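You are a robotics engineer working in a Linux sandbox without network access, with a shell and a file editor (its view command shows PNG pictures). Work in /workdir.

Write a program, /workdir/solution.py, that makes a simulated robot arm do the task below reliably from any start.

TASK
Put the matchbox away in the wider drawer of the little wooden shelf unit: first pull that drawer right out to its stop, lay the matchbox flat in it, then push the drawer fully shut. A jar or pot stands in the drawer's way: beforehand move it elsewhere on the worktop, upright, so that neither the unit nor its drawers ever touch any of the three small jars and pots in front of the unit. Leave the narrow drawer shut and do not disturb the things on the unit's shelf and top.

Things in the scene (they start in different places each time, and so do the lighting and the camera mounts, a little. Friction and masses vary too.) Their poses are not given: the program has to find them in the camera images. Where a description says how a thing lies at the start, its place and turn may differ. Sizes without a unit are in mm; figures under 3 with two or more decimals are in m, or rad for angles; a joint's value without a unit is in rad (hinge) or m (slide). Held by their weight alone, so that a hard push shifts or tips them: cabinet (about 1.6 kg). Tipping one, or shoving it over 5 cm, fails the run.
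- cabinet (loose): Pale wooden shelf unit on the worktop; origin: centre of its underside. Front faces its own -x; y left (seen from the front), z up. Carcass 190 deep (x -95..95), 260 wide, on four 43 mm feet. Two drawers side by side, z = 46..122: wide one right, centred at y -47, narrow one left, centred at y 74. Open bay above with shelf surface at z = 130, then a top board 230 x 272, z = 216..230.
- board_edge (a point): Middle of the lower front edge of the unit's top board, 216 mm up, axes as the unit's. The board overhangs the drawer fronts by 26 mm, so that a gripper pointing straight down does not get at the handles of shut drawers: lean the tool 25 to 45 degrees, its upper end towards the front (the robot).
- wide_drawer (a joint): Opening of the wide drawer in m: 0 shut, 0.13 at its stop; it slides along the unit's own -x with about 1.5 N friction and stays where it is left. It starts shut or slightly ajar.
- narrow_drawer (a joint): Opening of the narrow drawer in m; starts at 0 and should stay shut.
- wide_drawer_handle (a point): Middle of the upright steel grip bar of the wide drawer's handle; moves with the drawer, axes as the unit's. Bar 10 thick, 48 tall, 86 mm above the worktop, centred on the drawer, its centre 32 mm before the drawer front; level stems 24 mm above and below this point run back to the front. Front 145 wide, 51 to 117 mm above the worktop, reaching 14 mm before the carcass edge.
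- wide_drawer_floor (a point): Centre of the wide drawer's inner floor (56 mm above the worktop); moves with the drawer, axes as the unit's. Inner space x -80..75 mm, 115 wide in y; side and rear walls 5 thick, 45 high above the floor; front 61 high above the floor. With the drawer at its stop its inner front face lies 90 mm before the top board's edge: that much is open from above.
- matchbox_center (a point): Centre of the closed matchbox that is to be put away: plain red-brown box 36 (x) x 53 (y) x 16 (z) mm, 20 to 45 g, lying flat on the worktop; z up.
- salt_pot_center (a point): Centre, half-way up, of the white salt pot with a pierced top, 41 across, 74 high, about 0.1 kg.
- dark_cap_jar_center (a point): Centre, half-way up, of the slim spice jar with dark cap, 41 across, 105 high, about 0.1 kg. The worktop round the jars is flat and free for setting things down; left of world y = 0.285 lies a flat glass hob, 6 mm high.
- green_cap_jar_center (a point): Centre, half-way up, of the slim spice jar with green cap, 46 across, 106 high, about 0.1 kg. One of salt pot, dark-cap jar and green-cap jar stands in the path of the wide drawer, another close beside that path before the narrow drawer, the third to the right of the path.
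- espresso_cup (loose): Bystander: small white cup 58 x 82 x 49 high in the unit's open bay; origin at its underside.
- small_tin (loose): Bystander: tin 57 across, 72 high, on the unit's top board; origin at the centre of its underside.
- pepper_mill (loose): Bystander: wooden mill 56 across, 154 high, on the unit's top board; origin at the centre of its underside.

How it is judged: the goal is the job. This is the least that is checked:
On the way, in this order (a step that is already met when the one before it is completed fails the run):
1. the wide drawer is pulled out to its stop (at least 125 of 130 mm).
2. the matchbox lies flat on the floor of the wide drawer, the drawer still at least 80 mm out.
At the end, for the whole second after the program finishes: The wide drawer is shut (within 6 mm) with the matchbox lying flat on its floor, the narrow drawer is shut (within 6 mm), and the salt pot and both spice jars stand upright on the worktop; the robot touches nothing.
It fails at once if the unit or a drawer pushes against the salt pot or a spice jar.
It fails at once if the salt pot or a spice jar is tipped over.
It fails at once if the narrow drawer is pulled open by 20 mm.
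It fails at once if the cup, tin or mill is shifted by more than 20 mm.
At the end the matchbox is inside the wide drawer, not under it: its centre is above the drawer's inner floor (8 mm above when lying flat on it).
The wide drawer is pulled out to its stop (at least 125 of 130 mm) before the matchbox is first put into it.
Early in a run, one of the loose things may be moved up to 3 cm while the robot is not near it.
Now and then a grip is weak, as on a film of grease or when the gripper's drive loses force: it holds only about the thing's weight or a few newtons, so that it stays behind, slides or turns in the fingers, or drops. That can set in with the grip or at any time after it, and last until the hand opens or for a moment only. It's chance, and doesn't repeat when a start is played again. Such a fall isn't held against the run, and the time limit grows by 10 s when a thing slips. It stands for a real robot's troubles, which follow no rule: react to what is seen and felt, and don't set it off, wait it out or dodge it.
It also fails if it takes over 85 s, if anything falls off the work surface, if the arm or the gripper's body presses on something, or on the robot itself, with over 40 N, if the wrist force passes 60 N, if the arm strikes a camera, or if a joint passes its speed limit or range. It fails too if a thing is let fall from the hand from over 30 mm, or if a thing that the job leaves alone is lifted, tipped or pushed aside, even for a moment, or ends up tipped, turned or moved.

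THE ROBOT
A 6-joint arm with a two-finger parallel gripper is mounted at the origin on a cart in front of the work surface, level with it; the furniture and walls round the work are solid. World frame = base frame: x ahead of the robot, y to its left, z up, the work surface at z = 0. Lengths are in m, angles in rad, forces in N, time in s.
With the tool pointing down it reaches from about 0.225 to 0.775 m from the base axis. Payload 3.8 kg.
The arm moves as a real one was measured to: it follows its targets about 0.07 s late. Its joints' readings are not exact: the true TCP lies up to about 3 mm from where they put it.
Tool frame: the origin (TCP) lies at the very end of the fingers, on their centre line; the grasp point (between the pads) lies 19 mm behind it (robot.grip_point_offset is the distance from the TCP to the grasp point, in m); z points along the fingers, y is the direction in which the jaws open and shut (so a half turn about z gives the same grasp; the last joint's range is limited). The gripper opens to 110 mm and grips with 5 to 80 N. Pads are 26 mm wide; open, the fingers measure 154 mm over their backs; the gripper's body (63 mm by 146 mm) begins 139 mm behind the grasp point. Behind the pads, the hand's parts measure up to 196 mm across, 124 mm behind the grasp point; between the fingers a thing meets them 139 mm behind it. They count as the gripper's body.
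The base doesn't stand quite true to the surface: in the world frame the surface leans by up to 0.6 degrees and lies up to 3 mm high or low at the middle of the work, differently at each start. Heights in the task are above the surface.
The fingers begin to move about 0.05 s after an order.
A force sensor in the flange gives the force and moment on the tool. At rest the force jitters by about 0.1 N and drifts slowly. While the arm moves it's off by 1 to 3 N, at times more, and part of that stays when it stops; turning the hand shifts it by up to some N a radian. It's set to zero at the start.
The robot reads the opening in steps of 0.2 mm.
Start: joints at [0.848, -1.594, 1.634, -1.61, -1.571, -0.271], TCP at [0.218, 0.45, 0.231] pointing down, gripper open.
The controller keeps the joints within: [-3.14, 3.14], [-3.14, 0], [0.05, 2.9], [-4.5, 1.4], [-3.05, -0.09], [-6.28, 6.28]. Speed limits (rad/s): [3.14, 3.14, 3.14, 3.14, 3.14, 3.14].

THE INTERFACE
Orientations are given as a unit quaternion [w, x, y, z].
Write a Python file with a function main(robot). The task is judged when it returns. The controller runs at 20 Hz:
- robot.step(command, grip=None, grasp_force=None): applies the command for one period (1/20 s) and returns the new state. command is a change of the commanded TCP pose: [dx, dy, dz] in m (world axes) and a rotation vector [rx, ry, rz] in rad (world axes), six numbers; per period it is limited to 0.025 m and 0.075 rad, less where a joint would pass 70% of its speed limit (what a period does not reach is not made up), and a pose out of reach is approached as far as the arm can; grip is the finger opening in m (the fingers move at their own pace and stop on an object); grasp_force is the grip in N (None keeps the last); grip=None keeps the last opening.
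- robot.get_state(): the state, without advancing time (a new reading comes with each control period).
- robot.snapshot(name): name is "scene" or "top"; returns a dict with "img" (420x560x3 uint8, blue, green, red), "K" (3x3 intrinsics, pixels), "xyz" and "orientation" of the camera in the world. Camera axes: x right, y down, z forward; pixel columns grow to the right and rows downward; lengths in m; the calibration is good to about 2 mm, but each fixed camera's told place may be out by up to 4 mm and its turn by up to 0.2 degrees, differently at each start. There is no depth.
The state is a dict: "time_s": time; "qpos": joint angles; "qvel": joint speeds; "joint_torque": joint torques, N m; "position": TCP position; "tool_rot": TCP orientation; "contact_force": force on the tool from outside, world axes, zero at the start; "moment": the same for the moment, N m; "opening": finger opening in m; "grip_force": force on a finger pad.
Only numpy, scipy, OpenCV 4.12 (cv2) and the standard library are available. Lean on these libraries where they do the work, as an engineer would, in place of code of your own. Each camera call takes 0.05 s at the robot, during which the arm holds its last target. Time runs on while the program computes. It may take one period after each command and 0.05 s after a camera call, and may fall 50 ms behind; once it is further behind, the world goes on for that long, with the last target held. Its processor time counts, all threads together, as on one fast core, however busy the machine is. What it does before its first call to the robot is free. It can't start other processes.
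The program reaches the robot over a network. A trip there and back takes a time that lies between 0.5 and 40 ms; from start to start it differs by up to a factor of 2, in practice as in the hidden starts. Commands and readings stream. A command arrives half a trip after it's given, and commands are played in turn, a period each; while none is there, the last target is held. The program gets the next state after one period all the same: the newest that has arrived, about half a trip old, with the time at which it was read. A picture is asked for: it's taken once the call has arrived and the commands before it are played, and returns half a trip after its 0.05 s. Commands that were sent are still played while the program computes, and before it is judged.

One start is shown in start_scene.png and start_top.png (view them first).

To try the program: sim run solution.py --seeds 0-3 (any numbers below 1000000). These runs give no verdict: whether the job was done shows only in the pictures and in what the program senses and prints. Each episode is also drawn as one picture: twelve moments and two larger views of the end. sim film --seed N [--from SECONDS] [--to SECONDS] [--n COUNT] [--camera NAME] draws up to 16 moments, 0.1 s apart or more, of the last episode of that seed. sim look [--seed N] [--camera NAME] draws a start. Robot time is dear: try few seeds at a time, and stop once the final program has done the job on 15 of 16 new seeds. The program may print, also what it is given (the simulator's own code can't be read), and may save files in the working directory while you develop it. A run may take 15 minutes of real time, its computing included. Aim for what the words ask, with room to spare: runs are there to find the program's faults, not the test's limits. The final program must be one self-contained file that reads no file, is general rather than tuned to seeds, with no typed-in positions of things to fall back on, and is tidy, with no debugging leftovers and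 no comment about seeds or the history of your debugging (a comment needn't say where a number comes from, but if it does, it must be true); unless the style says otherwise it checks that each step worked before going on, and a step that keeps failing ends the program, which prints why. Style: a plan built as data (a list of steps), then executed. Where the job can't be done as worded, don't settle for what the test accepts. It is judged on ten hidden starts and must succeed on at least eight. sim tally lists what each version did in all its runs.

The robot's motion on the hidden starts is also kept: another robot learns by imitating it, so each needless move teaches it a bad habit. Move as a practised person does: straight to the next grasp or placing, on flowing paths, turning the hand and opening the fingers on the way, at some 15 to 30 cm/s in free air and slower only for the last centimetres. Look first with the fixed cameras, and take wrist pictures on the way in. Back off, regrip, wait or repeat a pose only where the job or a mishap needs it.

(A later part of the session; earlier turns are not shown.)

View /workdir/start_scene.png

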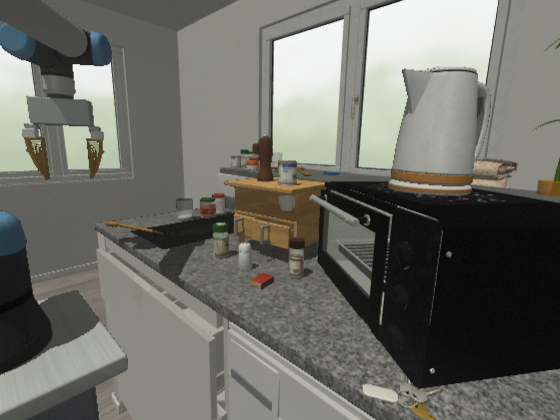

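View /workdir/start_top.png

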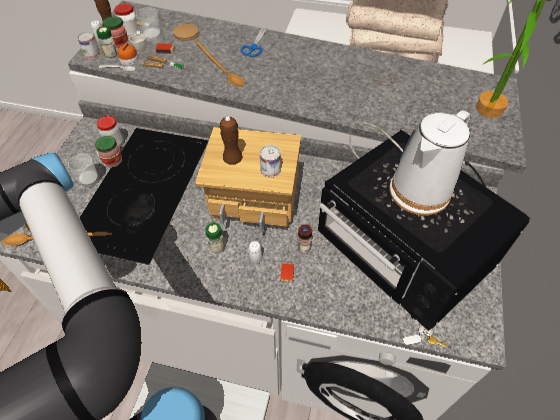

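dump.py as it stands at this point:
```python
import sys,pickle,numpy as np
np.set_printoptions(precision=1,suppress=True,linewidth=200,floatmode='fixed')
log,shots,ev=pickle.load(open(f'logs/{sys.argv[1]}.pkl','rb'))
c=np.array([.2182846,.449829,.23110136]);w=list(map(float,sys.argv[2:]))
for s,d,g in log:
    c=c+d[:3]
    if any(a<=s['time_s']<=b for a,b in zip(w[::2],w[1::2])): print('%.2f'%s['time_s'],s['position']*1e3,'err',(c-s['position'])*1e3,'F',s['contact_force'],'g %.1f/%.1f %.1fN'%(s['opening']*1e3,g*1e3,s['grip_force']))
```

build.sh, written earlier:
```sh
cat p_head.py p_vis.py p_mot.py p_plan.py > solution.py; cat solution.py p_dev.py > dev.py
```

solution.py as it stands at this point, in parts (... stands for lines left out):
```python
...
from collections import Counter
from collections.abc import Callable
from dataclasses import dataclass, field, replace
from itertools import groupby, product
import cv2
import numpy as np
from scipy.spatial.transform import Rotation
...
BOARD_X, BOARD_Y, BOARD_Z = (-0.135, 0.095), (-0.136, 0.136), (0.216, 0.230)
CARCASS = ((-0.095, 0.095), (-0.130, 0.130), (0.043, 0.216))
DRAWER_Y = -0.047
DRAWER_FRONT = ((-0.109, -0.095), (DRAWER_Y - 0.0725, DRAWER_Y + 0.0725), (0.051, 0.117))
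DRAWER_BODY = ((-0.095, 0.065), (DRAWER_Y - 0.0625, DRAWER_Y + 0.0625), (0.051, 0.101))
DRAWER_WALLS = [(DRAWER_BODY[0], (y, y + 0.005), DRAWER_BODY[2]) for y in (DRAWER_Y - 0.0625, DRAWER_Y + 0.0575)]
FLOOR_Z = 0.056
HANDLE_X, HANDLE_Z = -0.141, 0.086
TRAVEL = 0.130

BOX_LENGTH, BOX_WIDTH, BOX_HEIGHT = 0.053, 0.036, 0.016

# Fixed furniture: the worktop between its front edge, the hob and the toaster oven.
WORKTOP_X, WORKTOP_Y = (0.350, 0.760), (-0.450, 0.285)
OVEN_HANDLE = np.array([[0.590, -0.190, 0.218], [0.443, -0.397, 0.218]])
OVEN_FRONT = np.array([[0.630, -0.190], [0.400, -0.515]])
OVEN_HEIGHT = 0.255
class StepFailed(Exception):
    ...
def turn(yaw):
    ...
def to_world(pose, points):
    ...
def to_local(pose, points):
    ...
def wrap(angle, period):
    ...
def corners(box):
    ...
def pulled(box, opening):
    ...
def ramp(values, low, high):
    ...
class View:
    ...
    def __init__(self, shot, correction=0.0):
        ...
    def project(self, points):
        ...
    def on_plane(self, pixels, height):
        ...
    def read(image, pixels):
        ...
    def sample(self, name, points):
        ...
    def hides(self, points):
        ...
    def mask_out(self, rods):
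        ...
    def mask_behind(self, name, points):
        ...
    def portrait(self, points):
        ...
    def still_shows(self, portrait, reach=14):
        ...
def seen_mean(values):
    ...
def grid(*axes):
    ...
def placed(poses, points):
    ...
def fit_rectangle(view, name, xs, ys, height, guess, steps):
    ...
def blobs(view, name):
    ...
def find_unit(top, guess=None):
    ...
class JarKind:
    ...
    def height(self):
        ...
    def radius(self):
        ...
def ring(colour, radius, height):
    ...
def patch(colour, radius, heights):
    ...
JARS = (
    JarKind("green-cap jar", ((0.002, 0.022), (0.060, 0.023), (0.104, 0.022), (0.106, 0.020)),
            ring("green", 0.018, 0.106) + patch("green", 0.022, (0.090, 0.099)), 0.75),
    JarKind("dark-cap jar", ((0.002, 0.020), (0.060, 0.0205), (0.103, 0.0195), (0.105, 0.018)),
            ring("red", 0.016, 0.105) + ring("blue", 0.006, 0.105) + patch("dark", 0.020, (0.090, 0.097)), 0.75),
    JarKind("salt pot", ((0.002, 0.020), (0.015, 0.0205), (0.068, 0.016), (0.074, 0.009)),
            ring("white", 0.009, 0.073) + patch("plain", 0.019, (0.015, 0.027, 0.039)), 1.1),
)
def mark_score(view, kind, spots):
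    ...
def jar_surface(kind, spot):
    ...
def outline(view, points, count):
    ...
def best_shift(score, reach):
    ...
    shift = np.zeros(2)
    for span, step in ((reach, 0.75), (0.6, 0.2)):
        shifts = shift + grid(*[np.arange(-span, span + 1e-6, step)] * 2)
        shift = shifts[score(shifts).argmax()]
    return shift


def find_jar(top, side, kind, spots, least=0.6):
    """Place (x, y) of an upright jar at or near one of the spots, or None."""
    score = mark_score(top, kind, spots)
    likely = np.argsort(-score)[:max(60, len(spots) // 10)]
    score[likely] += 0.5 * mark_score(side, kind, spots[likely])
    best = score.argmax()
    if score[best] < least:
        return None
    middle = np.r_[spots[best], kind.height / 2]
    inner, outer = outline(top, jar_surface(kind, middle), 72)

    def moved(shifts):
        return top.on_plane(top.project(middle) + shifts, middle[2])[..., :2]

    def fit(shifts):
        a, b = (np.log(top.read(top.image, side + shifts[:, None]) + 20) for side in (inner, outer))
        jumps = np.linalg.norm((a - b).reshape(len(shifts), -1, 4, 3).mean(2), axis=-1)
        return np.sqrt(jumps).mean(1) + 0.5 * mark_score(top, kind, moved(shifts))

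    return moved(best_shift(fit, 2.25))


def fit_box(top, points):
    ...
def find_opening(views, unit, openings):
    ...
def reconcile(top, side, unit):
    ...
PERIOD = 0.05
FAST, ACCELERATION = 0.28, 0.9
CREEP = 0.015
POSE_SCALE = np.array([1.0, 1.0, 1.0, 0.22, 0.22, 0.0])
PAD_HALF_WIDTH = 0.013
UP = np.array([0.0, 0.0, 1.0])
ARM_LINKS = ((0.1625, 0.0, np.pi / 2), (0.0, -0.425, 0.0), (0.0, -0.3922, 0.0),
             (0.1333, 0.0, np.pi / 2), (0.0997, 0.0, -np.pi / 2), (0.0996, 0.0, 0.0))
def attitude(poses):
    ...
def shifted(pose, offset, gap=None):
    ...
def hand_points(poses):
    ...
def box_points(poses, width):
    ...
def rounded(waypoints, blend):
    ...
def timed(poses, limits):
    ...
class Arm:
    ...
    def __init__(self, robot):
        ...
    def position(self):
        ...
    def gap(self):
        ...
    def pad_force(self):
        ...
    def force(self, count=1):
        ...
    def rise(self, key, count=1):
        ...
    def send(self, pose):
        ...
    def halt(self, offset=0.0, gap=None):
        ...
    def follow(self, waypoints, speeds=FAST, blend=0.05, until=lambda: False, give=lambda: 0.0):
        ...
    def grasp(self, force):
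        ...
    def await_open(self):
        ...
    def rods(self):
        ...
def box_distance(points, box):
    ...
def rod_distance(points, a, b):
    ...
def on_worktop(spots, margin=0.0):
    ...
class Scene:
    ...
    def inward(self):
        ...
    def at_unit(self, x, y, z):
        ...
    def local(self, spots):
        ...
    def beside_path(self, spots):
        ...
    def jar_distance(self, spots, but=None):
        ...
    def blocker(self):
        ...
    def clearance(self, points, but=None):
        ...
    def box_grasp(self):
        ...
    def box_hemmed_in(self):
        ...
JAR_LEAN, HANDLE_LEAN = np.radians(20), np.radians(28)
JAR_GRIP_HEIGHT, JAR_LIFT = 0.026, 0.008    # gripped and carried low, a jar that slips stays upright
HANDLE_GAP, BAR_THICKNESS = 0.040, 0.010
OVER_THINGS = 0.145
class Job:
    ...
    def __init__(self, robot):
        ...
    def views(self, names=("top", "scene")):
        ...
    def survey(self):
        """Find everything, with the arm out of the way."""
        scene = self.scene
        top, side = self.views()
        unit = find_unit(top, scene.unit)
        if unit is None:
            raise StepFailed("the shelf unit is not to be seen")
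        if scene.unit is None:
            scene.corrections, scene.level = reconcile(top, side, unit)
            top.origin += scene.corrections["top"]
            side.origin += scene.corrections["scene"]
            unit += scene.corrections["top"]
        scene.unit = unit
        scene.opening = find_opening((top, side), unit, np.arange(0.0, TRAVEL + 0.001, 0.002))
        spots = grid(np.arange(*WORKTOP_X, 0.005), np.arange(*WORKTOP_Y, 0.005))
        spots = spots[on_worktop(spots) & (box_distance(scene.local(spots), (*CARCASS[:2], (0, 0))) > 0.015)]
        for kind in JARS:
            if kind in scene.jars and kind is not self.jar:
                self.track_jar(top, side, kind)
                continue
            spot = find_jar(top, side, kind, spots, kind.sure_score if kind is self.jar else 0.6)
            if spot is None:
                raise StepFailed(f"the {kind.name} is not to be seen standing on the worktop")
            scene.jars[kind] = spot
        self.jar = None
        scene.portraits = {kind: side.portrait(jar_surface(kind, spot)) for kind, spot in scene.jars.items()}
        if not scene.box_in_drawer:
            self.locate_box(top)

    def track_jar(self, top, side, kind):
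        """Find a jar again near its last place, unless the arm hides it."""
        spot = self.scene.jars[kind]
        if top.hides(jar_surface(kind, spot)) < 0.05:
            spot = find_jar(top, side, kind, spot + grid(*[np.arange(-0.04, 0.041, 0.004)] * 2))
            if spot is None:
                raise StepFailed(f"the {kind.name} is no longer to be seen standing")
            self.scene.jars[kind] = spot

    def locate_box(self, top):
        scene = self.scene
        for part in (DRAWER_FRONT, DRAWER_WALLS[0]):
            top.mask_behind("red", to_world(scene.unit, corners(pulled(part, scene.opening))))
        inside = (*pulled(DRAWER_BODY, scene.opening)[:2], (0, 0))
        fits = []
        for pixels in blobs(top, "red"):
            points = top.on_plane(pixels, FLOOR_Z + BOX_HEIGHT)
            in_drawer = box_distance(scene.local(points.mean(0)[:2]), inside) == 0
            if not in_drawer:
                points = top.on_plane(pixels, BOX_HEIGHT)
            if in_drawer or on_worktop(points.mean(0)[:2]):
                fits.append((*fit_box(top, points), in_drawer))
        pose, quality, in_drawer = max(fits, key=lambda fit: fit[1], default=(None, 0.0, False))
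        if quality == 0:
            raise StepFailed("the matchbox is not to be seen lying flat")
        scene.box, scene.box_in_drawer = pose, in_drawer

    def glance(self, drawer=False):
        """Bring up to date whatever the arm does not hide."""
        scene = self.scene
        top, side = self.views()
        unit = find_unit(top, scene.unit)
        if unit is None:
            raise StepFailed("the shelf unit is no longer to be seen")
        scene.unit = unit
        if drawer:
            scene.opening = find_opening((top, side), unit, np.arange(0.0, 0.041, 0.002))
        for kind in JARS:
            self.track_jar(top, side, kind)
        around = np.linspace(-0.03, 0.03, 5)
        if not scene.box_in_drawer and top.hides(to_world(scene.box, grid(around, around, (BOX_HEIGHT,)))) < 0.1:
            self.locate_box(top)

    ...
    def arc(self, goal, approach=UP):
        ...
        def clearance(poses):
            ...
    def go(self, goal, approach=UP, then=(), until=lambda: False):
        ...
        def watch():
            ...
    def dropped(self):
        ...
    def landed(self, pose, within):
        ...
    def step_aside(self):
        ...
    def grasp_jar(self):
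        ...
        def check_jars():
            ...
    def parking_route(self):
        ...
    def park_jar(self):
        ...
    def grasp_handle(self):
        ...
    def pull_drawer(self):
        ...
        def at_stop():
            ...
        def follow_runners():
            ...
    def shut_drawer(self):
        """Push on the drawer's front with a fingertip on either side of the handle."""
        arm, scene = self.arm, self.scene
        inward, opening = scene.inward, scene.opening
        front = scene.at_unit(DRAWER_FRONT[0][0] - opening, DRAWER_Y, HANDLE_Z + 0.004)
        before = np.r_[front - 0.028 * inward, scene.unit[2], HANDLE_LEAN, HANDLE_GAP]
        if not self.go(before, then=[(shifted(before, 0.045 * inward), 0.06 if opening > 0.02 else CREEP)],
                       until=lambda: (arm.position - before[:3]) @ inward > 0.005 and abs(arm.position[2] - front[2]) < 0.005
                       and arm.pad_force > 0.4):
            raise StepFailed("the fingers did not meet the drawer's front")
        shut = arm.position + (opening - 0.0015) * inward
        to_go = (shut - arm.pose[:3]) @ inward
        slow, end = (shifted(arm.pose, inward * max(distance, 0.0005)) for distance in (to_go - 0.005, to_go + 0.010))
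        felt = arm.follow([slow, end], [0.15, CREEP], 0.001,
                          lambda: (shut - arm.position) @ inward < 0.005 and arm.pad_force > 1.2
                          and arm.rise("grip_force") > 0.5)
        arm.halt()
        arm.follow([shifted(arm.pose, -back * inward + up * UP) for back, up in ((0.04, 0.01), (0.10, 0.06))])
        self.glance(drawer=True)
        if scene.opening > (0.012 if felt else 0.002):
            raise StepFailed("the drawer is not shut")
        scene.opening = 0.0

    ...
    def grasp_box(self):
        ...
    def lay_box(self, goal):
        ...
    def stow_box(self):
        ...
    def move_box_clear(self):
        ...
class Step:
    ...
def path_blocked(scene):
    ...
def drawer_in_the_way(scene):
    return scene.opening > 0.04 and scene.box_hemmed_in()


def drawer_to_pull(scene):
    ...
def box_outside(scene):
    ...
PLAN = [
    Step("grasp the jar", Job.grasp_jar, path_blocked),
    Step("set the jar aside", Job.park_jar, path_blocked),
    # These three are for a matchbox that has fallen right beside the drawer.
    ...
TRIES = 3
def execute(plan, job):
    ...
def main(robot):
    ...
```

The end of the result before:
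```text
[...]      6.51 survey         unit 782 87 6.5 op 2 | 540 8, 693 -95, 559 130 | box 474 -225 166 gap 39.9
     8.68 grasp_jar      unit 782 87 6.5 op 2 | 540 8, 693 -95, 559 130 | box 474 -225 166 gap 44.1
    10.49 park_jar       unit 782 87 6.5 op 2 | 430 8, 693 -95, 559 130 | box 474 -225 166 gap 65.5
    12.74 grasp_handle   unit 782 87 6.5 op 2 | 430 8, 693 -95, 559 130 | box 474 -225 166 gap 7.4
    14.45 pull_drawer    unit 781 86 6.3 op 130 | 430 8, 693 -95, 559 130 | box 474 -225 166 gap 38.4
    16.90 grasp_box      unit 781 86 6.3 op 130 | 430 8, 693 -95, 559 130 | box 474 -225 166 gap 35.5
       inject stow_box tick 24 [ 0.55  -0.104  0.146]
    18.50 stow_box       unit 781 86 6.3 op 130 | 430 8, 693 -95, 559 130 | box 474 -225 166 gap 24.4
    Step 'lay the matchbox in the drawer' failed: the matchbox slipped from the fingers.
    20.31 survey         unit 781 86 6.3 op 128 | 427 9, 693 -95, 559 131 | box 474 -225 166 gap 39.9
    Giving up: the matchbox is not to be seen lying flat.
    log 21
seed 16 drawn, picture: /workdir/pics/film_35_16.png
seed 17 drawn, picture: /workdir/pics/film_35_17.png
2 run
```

```bash
cd /workdir; python3 -c "
import pickle,cv2,numpy as np
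log,shots,ev=pickle.load(open('logs/21.pkl','rb'))
a=cv2.resize(shots[-2][1]['img'][160:310,190:360],None,fx=6,fy=6,interpolation=cv2.INTER_CUBIC)
b=cv2.resize(shots[-1][1]['img'][170:320,190:360],None,fx=6,fy=6,interpolation=cv2.INTER_CUBIC)
cv2.imwrite('pics/z.png',np.hstack([a,b]))"; python3 dump.py 21 3.7 4.6;  sim tally | tail -4
```

View /workdir/pics/z.png

```text
3.70 [583.1   5.5  26.9] err [ 0.1 -0.0  0.1] F [ 2.4 -0.9  0.4] g 43.9/0.0 12.0N
3.75 [583.1   5.5  26.9] err [-0.2 -0.1  1.2] F [ 2.9 -0.8  0.3] g 43.9/0.0 12.0N
3.80 [582.9   5.4  27.2] err [-0.7 -0.1  4.0] F [ 2.9 -0.9 -0.5] g 43.9/0.0 12.0N
3.85 [582.3   5.4  28.8] err [-2.3 -0.2  5.5] F [ 3.7 -1.0 -0.5] g 43.9/0.0 12.0N
3.90 [581.2   5.3  31.7] err [-5.6 -0.1  3.4] F [ 3.8 -0.2 -1.3] g 43.9/0.0 12.0N
3.95 [578.6   5.2  34.0] err [-9.7  0.0  1.0] F [ 5.3 -0.6  0.5] g 43.9/0.0 12.0N
4.00 [573.7   5.2  34.9] err [-12.3   0.1   0.1] F [ 3.8 -1.2 -1.2] g 43.9/0.0 12.0N
4.05 [567.0   5.2  35.0] err [-13.0   0.1   0.0] F [ 3.8 -1.3 -2.2] g 43.9/47.4 12.0N
4.10 [559.6   5.3  34.9] err [-13.1   0.0   0.1] F [ 2.1 -1.1 -2.1] g 45.4/47.4 1.6N
4.15 [552.2   5.3  34.9] err [-13.1   0.0   0.1] F [ 3.1 -0.5 -0.3] g 46.7/47.4 0.0N
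4.20 [544.8   5.3  35.0] err [-13.1   0.1   0.0] F [2.4 0.3 1.3] g 47.2/47.4 0.1N
4.25 [537.4   5.3  35.0] err [-13.2   0.0  -0.0] F [2.4 0.1 1.9] g 47.4/47.4 0.0N
4.30 [529.9   5.3  35.0] err [-13.1   0.0  -0.0] F [2.5 0.1 0.3] g 47.4/47.4 0.0N
4.35 [522.5   5.3  35.0] err [-13.1   0.0  -0.0] F [3.1 0.3 0.7] g 47.4/0.0 0.0N
4.40 [515.1   5.3  35.1] err [-13.2   0.0  -0.0] F [ 3.3 -0.1  1.0] g 44.4/0.0 0.0N
4.45 [507.7   5.3  35.0] err [-13.1   0.0  -0.0] F [ 2.6 -0.3  0.5] g 30.4/0.0 0.0N
4.50 [500.3   5.4  35.0] err [-5.8  0.0 -0.0] F [-0.7 -1.7  1.2] g 12.9/38.4 0.0N
4.55 [495.7   5.5  34.9] err [-1.2 -0.1  0.1] F [ 0.5 -1.1  0.5] g 10.6/38.4 0.0N
4.60 [494.7   5.4  35.1] err [-0.2 -0.0 -0.1] F [ 1.8 -0.6  1.7] g 24.4/38.4 0.0N
version 6, fault.py: 4 runs, on seeds 12-15; peak wrist force 18 N, highest fall 88 mm, largest shift of a thing to be left alone 2 mm
version 7, fault.py: 4 runs, on seeds 13-16; peak wrist force 25 N, highest fall 89 mm, largest shift of a thing to be left alone 187 mm
version 8, fault.py: 3 runs, on seeds 13,16-17; peak wrist force 13 N, highest fall 87 mm, largest shift of a thing to be left alone 2 mm
The program as it stands hasn't run.
```

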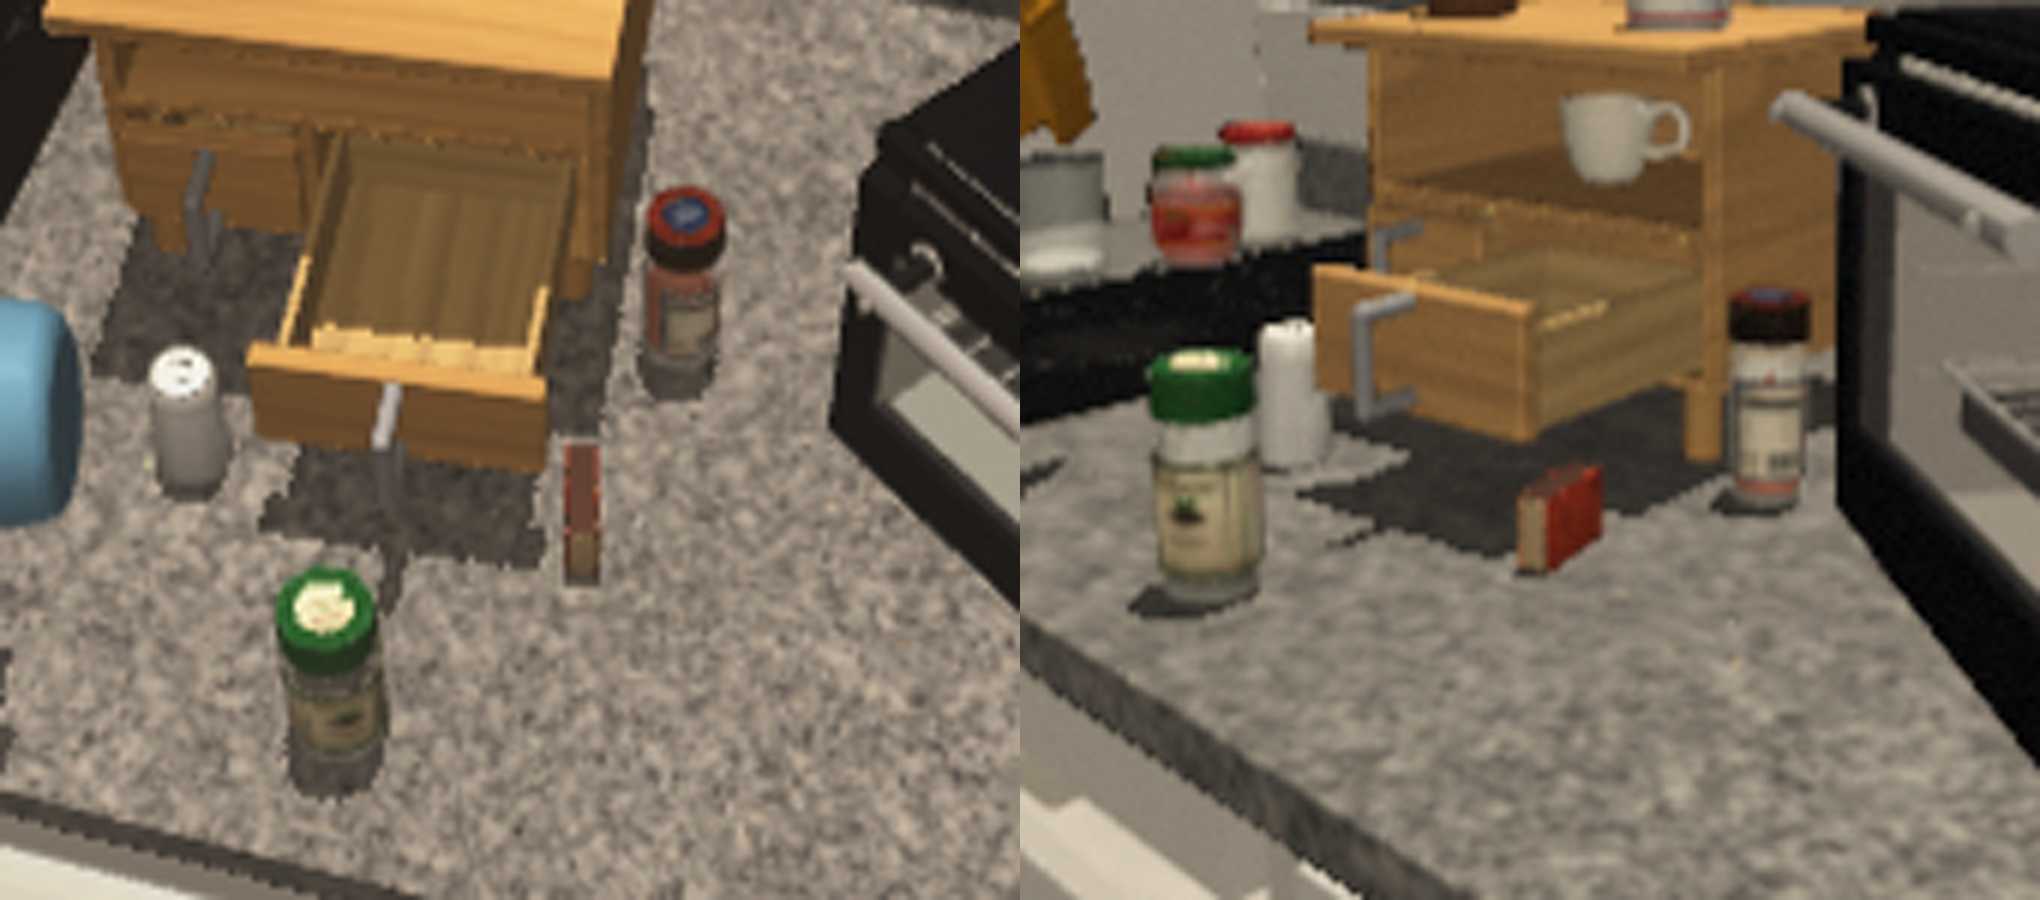

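```bash
cd /workdir; python3 - <<'E'
def rep(a,b):
    global s
    assert s.count(a)==1,(s.count(a),a)
    s=s.replace(a,b)
def between(a,b,new):
    global s
    i=s.index(a);j=s.index(b,i) if b else len(s);s=s[:i]+new+s[j:]
s=open('p_plan.py').read()
between('    def track_jar','    def locate_box','''    def track_jar(self, top, side, kind):
        """Find a jar again near its last place, unless the arm or the open drawer hides it."""
        scene = self.scene
        if top.hides(jar_surface(kind, scene.jars[kind])) > 0.05:
            return
        nearby = scene.jars[kind] + grid(*[np.arange(-0.04, 0.041, 0.004)] * 2)
        spot = find_jar(top, side, kind, nearby, sure=scene.opening > AJAR)
        if spot is not None:
            scene.jars[kind] = spot
        elif scene.opening <= AJAR:
            raise StepFailed(f"the {kind.name} is no longer to be seen standing")

''')
rep("spots, kind.sure_score if kind is self.jar else 0.6)","spots, sure=kind is self.jar)")
rep("np.arange(0.0, 0.041, 0.002)","np.arange(0.0, AJAR, 0.002)")
rep("scene.opening > 0.04 and","scene.opening > AJAR and")
open('p_plan.py','w').write(s)
s=open('p_vis.py').read()
rep("spots, least=0.6):","spots, sure):")
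rep("score[best] < least:","score[best] < (kind.sure_score if sure else 0.6):")
open('p_vis.py','w').write(s)
s=open('p_head.py').read()
rep("TRAVEL = 0.130","TRAVEL, AJAR = 0.130, 0.040")
open('p_head.py','w').write(s)
E
sh build.sh; cat > mc.py <<'E'
import sys,numpy as np,kin
kin.RT=-kin.RT;kin.RT[2,2]=1
exec(open('solution.py').read())
rng=np.random.default_rng(int(sys.argv[1]));U=rng.uniform;bad=0;worst=[]
for k in range(60):
    class F:
        grip_point_offset=.0189
        def __init__(s):
            s.p=np.array([.2182846,.449829,.23110136]);s.R=Rotation.from_quat([0,-5.30767589e-01,8.47517414e-01,0],scalar_first=True);s.o=.11;s.w=0;s.T=[]
        def get_state(s): return dict(qpos=kin.q0,position=s.p.copy(),tool_rot=s.R.as_quat(scalar_first=True),contact_force=np.zeros(3),opening=s.o,grip_force=0)
        def step(s,c,grip=None,grasp_force=None):
            s.p=s.p+c[:3];s.R=Rotation.from_rotvec(c[3:])*s.R;s.o=max(grip,s.w);s.T.append((s.p,s.R.as_matrix()));return s.get_state()
    r=F();job=Job(r);sc=job.scene
    sc.unit=np.array([U(.695,.795),U(.03,.13),np.radians(U(-5,21))]);sc.opening=U(0,.02)
    P=[(U(-.215,-.19),U(-.08,-.035)),(U(-.225,-.18),U(.06,.085)),(U(-.17,-.105),U(-.182,-.165))]
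    sc.jars={JARS[i]:to_world(sc.unit,(*p,0))[:2] for i,p in zip(rng.permutation(3),P)}
    while True:
        sc.box=np.array([U(.39,.55),U(-.35,-.08),np.radians(U(-50,50))])
        if rod_distance(sc.box[:2],*OVEN_HANDLE[:,:2])>.035 and sc.beside_path(sc.box[:2])>.05 and sc.jar_distance(sc.box[None,:2])>.09 and on_worktop(sc.box[:2],.1*(sc.box[0]>.46)):break
    job.glance=lambda drawer=False:None
    job.landed=lambda pose,within:np.linalg.norm(job.arm.position-pose[:3])<.003
    try:
        for st in PLAN:
            if not st.needed(sc): continue
            if st is PLAN[3]: print('hemmed',sc.box.round(2),sc.local(sc.box[:2]).round(2))
            r.w={Job.grasp_jar:.04,Job.grasp_handle:.0075,Job.shut_drawer:0}.get(st.action,r.w)
            if st.action is Job.grasp_box: g=sc.box_grasp(); r.w=g[1] if g else 0
            try: st.action(job)
            except StepFailed as e:
                if 'its stop' in str(e): sc.stop_reached=True
                elif 'meet the drawer' not in str(e): raise
    except StepFailed as e: print(k,st.name,e,sc.unit.round(2),sc.box.round(2));bad+=1;continue
    q=kin.q0;Q=[]
    for p,Rm in r.T[::4]: q,c=kin.ik(p,Rm,q);Q.append(q)
    Q=np.array(Q);worst.append((min(min(kin.sd(x[i],x[j]) for j in(3,4,5) for i in(0,1)) for x in map(kin.rods,Q)),abs(np.diff(Q,axis=0)).max()/.2,Q[:,2].max(),Q[:,4].max(),Q[:,4].min(),Q[:,3].min()))
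w=np.array(worst);print('bad',bad,'self',np.sort(w[:,0])[:3].round(3),'max',w.max(0).round(2),'min',w.min(0).round(2))
E
for i in 1 2 3 4; do OMP_NUM_THREADS=1 python3 mc.py $i > mc$i.txt 2>&1 & done; wait; cat mc?.txt
```

```text
hemmed [ 0.55 -0.15 -0.24] [-0.24 -0.17  0.  ]
hemmed [ 0.51 -0.22  0.5 ] [-0.18 -0.27  0.  ]
34 take the matchbox from beside the drawer the hand has no room to take the matchbox [ 0.7   0.04 -0.06] [ 0.51 -0.22  0.5 ]
49 set the jar aside there is no free spot for the salt pot [0.7  0.04 0.28] [ 0.44 -0.34 -0.68]
bad 2 self [0.059 0.061 0.063] max [ 0.13  1.54  2.59 -0.81 -1.57 -2.62] min [ 0.06  0.82  2.36 -1.51 -1.7  -3.31]
27 set the jar aside there is no free spot for the dark-cap jar [0.71 0.08 0.3 ] [ 0.47 -0.18  0.59]
33 grasp the matchbox there is no clear way for the hand [0.77 0.08 0.3 ] [ 0.43 -0.35  0.77]
hemmed [ 0.5  -0.17 -0.6 ] [-0.24 -0.2   0.  ]
bad 2 self [0.048 0.049 0.06 ] max [ 0.14  1.81  2.62 -0.8  -1.57 -2.61] min [ 0.05  0.85  2.34 -1.46 -1.69 -3.31]
21 set the jar aside there is no free spot for the green-cap jar [0.7  0.11 0.1 ] [ 0.44 -0.26 -0.66]
31 set the jar aside there is no free spot for the dark-cap jar [0.7  0.09 0.33] [ 0.42 -0.32  0.38]
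hemmed [ 0.53 -0.15 -0.69] [-0.22 -0.2   0.  ]
bad 2 self [0.05  0.058 0.06 ] max [ 0.13  1.84  2.61 -0.8  -1.57 -2.56] min [ 0.05  0.84  2.34 -1.49 -1.68 -3.35]
hemmed [ 0.52 -0.18 -0.59] [-0.27 -0.17  0.  ]
bad 0 self [0.058 0.06  0.064] max [ 0.14  1.86  2.61 -0.8  -1.57 -2.63] min [ 0.06  0.83  2.34 -1.51 -1.91 -3.67]
```

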